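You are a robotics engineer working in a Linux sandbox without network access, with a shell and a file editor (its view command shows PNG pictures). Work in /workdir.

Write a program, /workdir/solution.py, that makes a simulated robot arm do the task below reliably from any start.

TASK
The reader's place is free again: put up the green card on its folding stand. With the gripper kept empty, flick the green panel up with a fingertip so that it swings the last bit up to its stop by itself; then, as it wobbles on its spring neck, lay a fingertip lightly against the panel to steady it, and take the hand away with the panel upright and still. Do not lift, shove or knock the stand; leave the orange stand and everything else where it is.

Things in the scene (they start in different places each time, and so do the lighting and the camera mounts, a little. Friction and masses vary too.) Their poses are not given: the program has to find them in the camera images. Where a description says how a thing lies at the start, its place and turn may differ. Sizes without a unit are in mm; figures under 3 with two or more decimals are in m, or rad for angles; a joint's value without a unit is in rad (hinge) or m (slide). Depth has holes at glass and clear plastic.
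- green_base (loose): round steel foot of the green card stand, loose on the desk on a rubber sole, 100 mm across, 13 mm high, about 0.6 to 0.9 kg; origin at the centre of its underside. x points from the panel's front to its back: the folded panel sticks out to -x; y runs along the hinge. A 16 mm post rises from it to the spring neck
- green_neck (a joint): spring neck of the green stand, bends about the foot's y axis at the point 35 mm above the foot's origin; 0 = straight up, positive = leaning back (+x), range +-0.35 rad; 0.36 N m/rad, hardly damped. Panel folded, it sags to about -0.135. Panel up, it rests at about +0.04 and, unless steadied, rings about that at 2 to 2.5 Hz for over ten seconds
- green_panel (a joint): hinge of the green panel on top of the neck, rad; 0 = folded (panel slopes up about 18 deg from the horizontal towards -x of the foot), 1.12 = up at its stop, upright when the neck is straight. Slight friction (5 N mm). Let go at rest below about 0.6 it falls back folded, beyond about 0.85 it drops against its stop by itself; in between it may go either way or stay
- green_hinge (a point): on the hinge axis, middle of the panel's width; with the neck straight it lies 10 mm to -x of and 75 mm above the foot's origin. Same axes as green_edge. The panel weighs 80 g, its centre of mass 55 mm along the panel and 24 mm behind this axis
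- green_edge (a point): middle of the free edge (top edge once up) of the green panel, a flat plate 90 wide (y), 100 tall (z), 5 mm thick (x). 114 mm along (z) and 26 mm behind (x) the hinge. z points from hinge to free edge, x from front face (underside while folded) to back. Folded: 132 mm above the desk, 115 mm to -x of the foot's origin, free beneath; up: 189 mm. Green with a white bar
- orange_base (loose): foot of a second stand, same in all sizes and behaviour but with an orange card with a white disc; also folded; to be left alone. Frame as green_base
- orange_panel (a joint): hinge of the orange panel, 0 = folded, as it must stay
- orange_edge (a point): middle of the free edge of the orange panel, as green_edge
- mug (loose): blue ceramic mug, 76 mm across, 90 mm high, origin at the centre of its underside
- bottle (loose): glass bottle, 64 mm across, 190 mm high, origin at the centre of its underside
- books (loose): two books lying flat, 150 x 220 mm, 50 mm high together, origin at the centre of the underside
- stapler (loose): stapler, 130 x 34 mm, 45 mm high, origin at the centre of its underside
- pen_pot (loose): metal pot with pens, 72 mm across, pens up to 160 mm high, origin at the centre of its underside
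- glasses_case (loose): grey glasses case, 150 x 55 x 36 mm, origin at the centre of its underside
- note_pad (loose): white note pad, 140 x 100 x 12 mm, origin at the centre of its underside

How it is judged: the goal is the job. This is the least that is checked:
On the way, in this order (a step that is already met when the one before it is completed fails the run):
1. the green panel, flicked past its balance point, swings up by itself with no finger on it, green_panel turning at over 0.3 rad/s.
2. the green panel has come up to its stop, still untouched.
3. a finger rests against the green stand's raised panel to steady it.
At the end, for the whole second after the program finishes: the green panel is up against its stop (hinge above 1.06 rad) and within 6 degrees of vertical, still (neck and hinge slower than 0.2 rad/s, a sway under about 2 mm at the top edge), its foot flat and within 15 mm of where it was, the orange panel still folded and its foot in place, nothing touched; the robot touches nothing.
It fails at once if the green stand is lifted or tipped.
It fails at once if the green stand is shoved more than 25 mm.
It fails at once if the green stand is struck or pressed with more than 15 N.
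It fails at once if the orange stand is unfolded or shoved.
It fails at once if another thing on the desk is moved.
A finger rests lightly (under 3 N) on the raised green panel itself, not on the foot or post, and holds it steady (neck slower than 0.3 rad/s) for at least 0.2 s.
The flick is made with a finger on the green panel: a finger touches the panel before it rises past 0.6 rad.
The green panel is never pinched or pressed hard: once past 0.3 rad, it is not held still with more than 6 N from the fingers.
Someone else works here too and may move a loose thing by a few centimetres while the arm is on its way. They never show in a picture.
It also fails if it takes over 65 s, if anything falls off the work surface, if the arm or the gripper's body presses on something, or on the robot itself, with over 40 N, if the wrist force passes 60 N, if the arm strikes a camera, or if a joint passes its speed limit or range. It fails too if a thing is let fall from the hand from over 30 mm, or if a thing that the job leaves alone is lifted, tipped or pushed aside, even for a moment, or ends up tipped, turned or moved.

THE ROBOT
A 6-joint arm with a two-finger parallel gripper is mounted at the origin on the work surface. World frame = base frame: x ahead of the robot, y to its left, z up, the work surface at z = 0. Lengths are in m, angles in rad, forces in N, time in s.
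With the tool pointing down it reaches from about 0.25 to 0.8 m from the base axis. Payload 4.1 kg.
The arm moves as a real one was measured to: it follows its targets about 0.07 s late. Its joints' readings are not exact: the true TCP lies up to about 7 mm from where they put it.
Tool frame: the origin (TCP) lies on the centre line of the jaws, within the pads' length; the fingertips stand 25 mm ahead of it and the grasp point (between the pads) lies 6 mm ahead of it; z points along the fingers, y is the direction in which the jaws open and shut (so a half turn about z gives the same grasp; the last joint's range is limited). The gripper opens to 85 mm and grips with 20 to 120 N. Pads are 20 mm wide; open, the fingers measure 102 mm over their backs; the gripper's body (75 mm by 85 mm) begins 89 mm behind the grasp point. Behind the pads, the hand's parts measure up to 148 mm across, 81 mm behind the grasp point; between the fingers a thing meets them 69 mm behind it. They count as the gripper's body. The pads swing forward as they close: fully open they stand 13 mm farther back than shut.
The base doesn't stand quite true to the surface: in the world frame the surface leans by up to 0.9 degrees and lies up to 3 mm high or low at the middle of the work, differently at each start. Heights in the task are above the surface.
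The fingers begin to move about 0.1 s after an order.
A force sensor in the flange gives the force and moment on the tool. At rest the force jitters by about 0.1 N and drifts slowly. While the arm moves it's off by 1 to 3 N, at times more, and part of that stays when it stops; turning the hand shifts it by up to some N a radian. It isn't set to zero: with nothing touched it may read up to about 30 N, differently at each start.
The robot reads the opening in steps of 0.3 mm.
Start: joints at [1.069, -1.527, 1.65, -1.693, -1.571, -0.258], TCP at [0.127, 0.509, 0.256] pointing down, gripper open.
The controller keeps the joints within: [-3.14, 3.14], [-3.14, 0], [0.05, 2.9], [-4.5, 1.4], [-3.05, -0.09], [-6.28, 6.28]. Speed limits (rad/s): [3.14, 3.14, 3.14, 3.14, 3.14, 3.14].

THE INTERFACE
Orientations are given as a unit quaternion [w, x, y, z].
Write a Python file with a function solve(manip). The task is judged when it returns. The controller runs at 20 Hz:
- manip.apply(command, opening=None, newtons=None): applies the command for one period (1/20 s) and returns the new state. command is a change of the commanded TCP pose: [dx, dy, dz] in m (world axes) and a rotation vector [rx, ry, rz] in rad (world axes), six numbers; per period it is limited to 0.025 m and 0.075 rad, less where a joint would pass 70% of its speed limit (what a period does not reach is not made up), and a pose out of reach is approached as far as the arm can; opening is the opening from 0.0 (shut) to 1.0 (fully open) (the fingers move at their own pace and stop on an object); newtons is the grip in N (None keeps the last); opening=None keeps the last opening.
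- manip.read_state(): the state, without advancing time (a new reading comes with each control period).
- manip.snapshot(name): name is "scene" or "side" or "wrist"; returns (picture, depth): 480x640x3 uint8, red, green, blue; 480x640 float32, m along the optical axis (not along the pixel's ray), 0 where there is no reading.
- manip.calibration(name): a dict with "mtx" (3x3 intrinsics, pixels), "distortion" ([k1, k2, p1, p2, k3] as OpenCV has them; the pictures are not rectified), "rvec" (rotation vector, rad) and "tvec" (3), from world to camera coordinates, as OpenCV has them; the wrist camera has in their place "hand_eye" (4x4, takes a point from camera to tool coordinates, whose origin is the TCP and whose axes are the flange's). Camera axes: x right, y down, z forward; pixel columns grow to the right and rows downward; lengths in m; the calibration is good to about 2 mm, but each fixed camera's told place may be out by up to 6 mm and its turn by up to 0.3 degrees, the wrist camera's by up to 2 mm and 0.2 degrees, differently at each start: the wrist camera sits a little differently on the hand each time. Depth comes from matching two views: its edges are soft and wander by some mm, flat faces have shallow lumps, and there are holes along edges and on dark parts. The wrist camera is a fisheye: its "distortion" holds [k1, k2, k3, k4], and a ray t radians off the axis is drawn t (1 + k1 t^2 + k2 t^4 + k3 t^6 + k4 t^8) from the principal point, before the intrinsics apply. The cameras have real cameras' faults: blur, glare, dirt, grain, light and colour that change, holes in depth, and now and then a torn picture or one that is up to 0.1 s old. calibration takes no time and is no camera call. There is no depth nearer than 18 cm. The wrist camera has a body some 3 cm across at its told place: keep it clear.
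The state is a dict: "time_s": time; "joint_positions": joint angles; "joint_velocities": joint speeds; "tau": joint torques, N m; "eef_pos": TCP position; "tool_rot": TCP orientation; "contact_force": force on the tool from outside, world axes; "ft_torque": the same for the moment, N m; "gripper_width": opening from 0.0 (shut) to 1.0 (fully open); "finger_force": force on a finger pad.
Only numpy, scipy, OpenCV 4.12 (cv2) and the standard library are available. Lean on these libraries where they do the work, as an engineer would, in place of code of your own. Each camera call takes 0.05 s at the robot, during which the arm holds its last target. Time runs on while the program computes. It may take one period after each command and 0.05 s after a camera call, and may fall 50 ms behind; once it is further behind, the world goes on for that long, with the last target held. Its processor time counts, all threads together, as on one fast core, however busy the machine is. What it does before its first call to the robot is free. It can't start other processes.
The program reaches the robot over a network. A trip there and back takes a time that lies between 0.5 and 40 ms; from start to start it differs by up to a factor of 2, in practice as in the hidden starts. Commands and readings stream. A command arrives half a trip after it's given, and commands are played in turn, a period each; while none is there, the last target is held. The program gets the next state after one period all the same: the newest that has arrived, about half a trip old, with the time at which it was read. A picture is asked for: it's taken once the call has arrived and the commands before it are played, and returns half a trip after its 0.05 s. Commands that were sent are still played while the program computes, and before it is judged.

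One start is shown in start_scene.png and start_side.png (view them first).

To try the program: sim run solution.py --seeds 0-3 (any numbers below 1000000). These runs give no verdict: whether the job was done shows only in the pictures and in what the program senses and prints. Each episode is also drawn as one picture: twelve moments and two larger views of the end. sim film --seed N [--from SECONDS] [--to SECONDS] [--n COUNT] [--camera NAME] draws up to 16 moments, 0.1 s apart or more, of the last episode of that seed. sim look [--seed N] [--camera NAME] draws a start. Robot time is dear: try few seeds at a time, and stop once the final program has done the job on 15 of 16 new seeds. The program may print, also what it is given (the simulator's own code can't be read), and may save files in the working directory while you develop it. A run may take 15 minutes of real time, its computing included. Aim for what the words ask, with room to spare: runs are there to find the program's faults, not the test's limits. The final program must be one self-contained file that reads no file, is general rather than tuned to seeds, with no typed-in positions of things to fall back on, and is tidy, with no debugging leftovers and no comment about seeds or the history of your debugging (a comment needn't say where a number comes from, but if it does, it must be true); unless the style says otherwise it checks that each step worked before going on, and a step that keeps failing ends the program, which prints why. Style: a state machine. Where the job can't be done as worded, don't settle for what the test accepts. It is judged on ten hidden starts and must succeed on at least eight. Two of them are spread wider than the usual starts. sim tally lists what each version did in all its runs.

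View /workdir/start_scene.png

View /workdir/start_side.png

```bash
cd /workdir; ls -la; sim --help; sim run --help; sim look --help; sim film --help; nproc; python3 -c "import numpy, scipy, cv2; print(numpy.__version__, scipy.__version__, cv2.__version__)"; python3 -c "import matplotlib"
```

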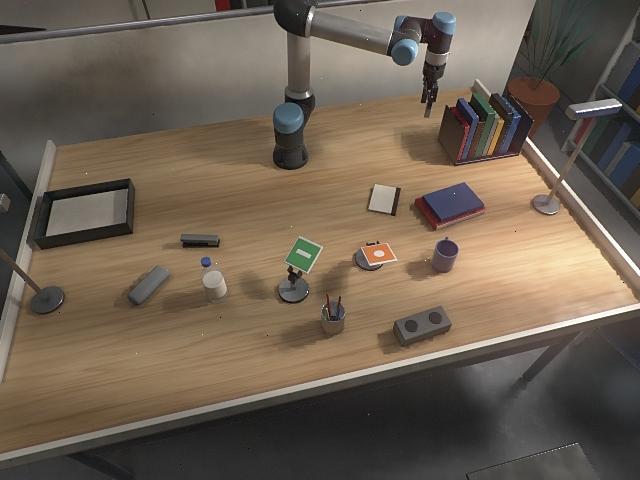

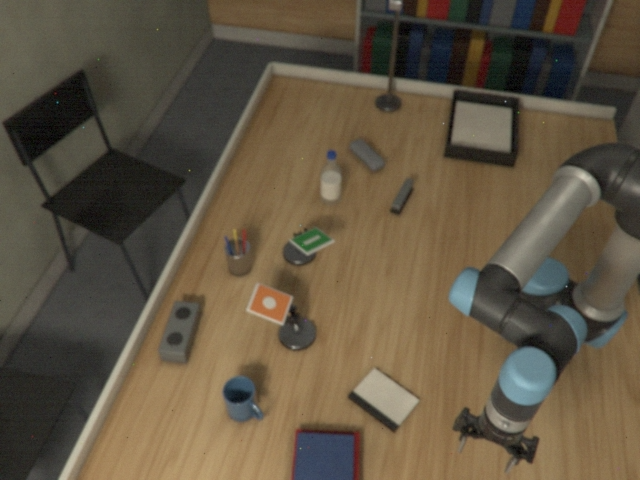

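```text
total 812
drwxr-xr-x  3 agent agent   4096 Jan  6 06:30 .
drwxr-xr-x 23 root  root    4096 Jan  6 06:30 ..
drwxr-xr-x  2 agent agent   4096 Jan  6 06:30 pics
-rw-r--r--  1 agent agent 395250 Jan  1  1970 start_scene.png
-rw-r--r--  1 agent agent 421201 Jan  1  1970 start_side.png
usage: sim [-h] {run,look,film,tally} ...

positional arguments:
  {run,look,film,tally}

options:
  -h, --help            show this help message and exit
usage: sim run [-h] [--seeds SEEDS] [--film] program

positional arguments:
  program

options:
  -h, --help     show this help message and exit
  --seeds SEEDS
  --film
usage: sim look [-h] [--seed SEED] [--camera CAMERA]

options:
  -h, --help       show this help message and exit
  --seed SEED
  --camera CAMERA
usage: sim film [-h] [--seed SEED] [--from START] [--to STOP] [--n N]
                [--camera CAMERA]

options:
  -h, --help       show this help message and exit
  --seed SEED
  --from START
  --to STOP
  --n N
  --camera CAMERA
4
2.3.5 1.16.1 4.12.0
Traceback (most recent call last):
  File "<string>", line 1, in <module>
    import matplotlib
ModuleNotFoundError: No module named 'matplotlib'
```

```bash
cd /workdir; for s in 0 1 2 3 4 5 6 7; do sim look --seed $s --camera scene; done; sim look --seed 0 --camera wrist; ls pics; sim tally
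```

```text
picture: /workdir/pics/look_1.png
picture: /workdir/pics/look_2.png
picture: /workdir/pics/look_3.png
picture: /workdir/pics/look_4.png
picture: /workdir/pics/look_5.png
picture: /workdir/pics/look_6.png
picture: /workdir/pics/look_7.png
picture: /workdir/pics/look_8.png
picture: /workdir/pics/look_9.png
look_1.png
look_2.png
look_3.png
look_4.png
look_5.png
look_6.png
look_7.png
look_8.png
look_9.png
no runs yet
```

```bash
cd /workdir; python3 -c "
import cv2,numpy as np
I=[cv2.imread(f'pics/look_{i}.png') for i in range(1,10)]
print([i.shape for i in I])
cv2.imwrite('m.png',np.vstack([np.hstack(I[3*r:3*r+3]) for r in range(3)]))"
```

View /workdir/m.png

```text
[(480, 640, 3), (480, 640, 3), (480, 640, 3), (480, 640, 3), (480, 640, 3), (480, 640, 3), (480, 640, 3), (480, 640, 3), (480, 640, 3)]
```

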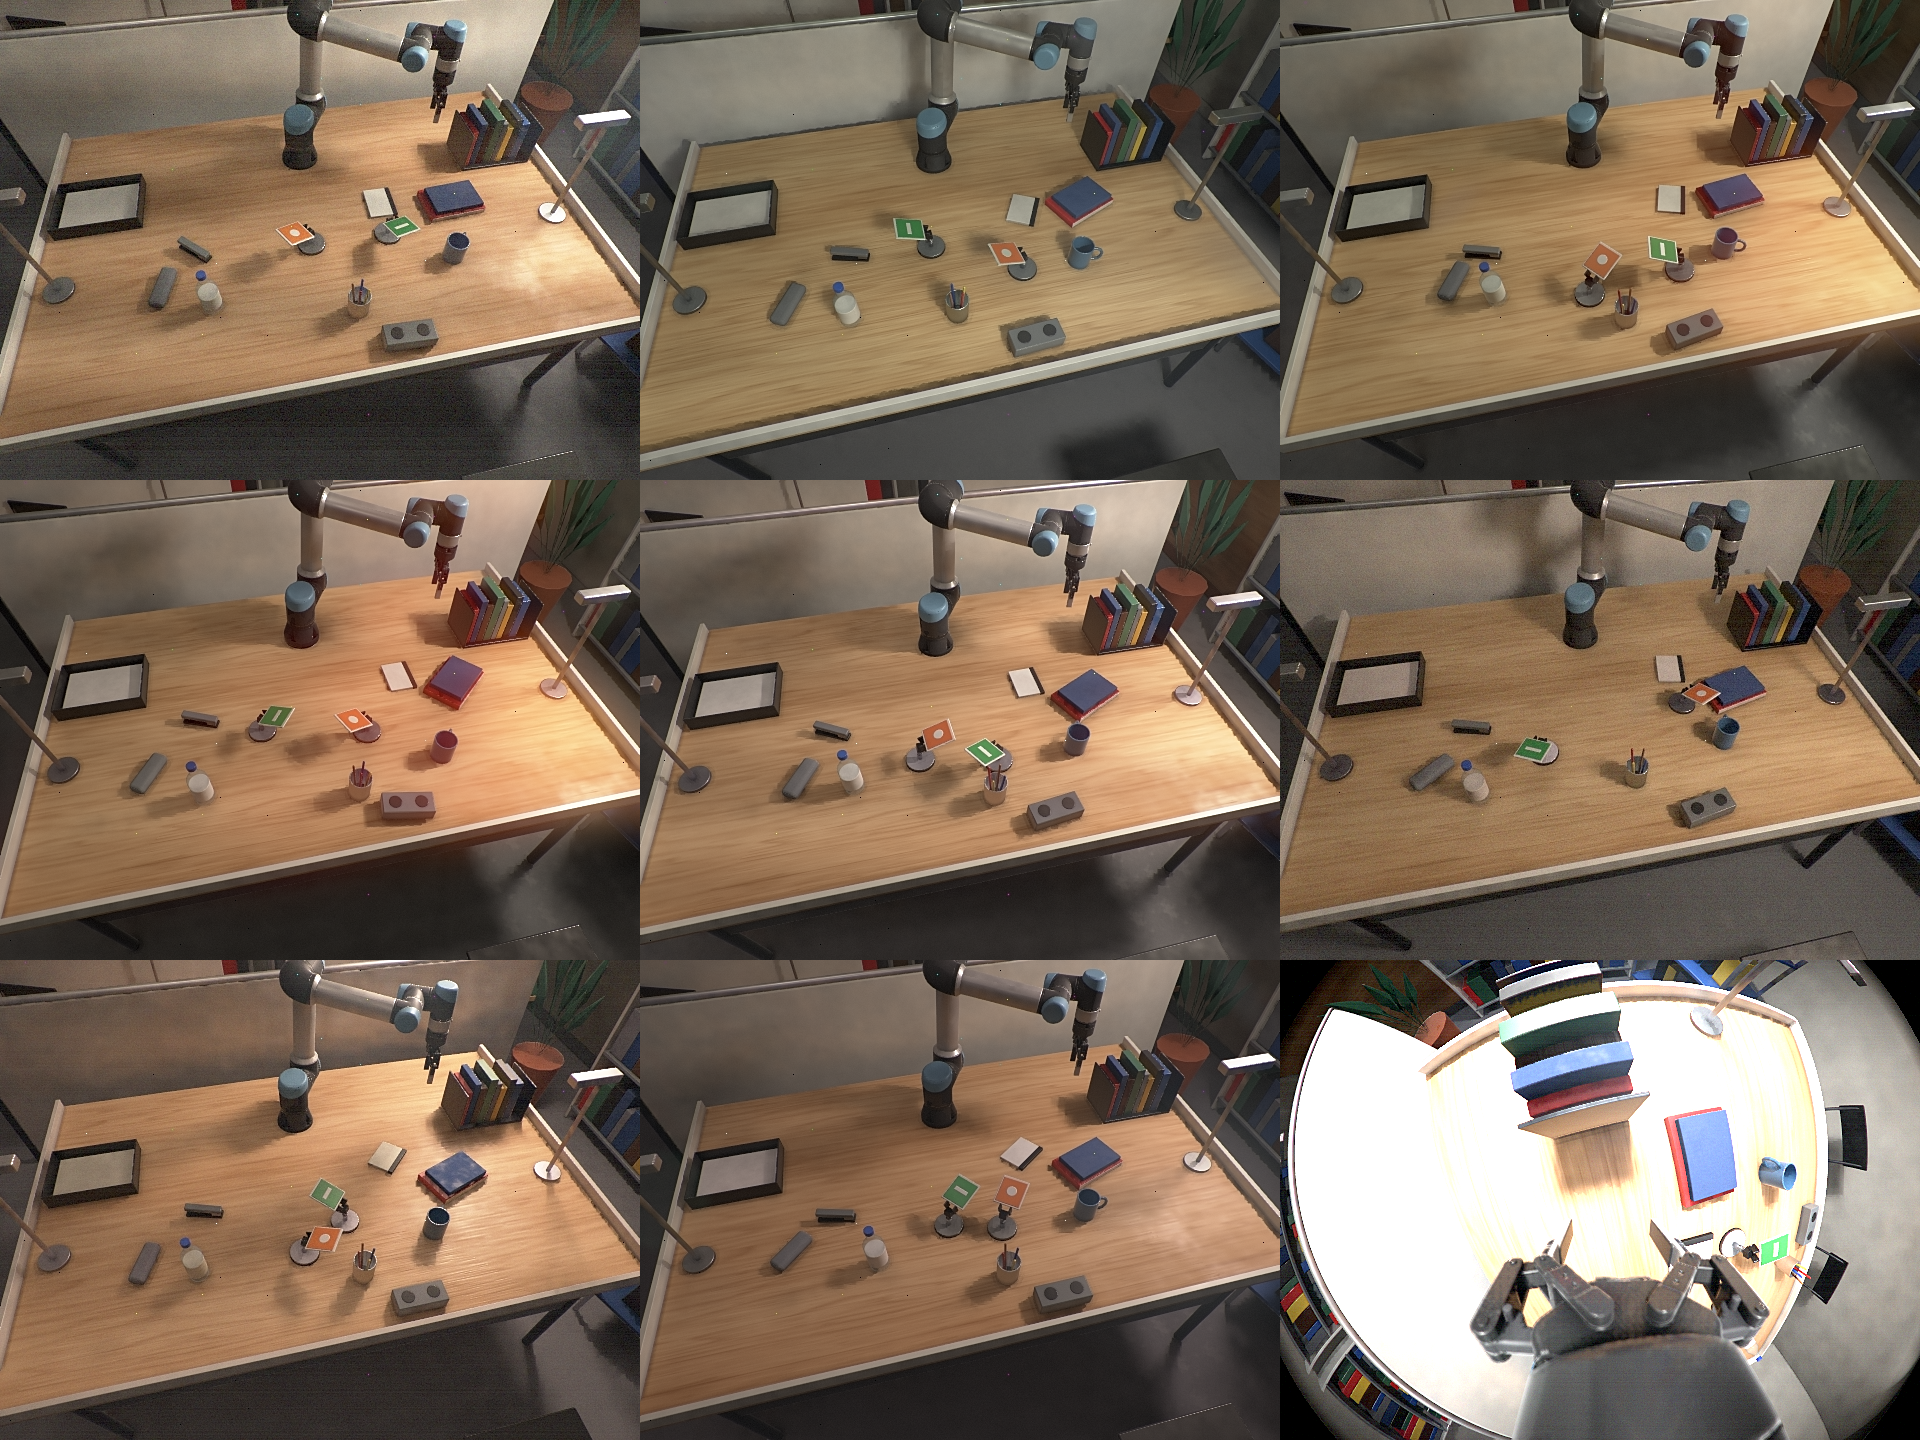

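```bash
cd /workdir; mkdir -p data; cat > grab.py <<'E'
import pickle, glob, numpy as np
def solve(m):
    d={'state':m.read_state()}
    for c in ('scene','side','wrist'):
        d[c]=(m.snapshot(c),m.calibration(c))
    d['scene2']=m.snapshot('scene')
    n=len(glob.glob('data/g*.pkl'))
    import os,time
    name='data/g_%d.pkl'%int(abs(d['scene'][1]['tvec'][0])*1e6)
    pickle.dump(d,open(name,'wb'))
    print(name)
    if n==0:
        print(d['state']); 
        for c in ('scene','side','wrist'): print(c,d[c][1])
E
time sim run grab.py --seeds 0-5; ls data
```

```text
seed 0: ran (1.53 s)
  peaks (forces smoothed over 0.04 s; joint_speed as a share of its limit): {'wrist_N': 0.04, 'joint_speed': 0.0}
  printed:
    data/g_108777.pkl
seed 1: ran (1.56 s)
  peaks (forces smoothed over 0.04 s; joint_speed as a share of its limit): {'wrist_N': 0.02, 'joint_speed': 0.0}
  printed:
    data/g_127927.pkl
seed 2: ran (1.53 s)
  peaks (forces smoothed over 0.04 s; joint_speed as a share of its limit): {'wrist_N': 0.02, 'joint_speed': 0.0}
  printed:
    data/g_96190.pkl
seed 3: ran (1.53 s)
  peaks (forces smoothed over 0.04 s; joint_speed as a share of its limit): {'wrist_N': 0.02, 'joint_speed': 0.0}
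  printed:
    data/g_95875.pkl
    {'time_s': 0.0, 'joint_positions': array([ 1.068912, -1.527096,  1.649604, -1.6932  , -1.570776, -0.258096]), 'joint_velocities': array([-0.00113892,  0.00117074,  0.00015868,  0.00125256, -0.00058093,
           -0.00102898]), 'tau': array([ 4.41999893e-01, -2.52391781e+01, -2.28996873e+01, -2.48929684e+00,
            2.45132725e-02, -2.19364997e-03]), 'eef_pos': array([0.12671514, 0.50946814, 0.25615472]), 'tool_rot': array([ 1.12333481e-05,  7.87839024e-01,  6.15881214e-01, -5.19434940e-05]), 'contact_force': array([4.76721889, 0.12894862, 0.7345036 ]), 'ft_torque': array([ 0.00178409, -0.06287302, -0.03078626]), 'finger_force': 0.0, 'gripper_width': 1.001463700234192}
    scene {'mtx': array([[432.11333333,   0.        , 324.15333333],
           [  0.        , 431.56666667, 239.78666667],
           [  0.        ,   0.        ,   1.        ]]), 'distortion': array([-0.0562 ,  0.06441,  0.0006 ,  0.00081, -0.02084]), 'rvec': array([ 1.99687877,  1.63107305, -0.55164919]), 'tvec': array([-0.09587548, -0.36640505,  1.84325566])}
    side {'mtx': array([[608.8       ,   0.        , 326.96666667],
           [  0.        , 608.8       , 256.03333333],
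           [  0.        ,   0.        ,   1.        ]]), 'distortion': array([-0.0193,  0.    ,  0.    ,  0.    ,  0.    ]), 'rvec': array([ 0.27970596, -2.85496174,  1.07545828]), 'tvec': array([0.50792561, 0.16585952, 1.65261298])}
    wrist {'mtx': array([[172.96666667,   0.        , 319.5       ],
           [  0.        , 172.96666667, 239.5       ],
           [  0.        ,   0.        ,   1.        ]]), 'distortion': array([ 0.1158, -0.0274,  0.    ,  0.    ]), 'hand_eye': array([[-5.18971133e-04, -9.67991974e-01, -2.50980615e-01,
             7.42645478e-02],
           [ 9.99999529e-01, -7.08172841e-04,  6.63536260e-04,
            -1.04680839e-02],
           [-8.20035430e-04, -2.50980152e-01,  9.67991886e-01,
            -1.64361582e-01],
           [ 0.00000000e+00,  0.00000000e+00,  0.00000000e+00,
             1.00000000e+00]])}
seed 4: ran (1.55 s)
  peaks (forces smoothed over 0.04 s; joint_speed as a share of its limit): {'wrist_N': 0.02, 'joint_speed': 0.0}
  printed:
    data/g_119099.pkl
seed 5: ran (1.53 s)
  peaks (forces smoothed over 0.04 s; joint_speed as a share of its limit): {'wrist_N': 0.01, 'joint_speed': 0.0}
  printed:
    data/g_96092.pkl
6 run
g_108777.pkl
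g_119099.pkl
g_127927.pkl
g_95875.pkl
g_96092.pkl
g_96190.pkl

real	0m7.315s
user	0m0.030s
sys	0m0.000s
```

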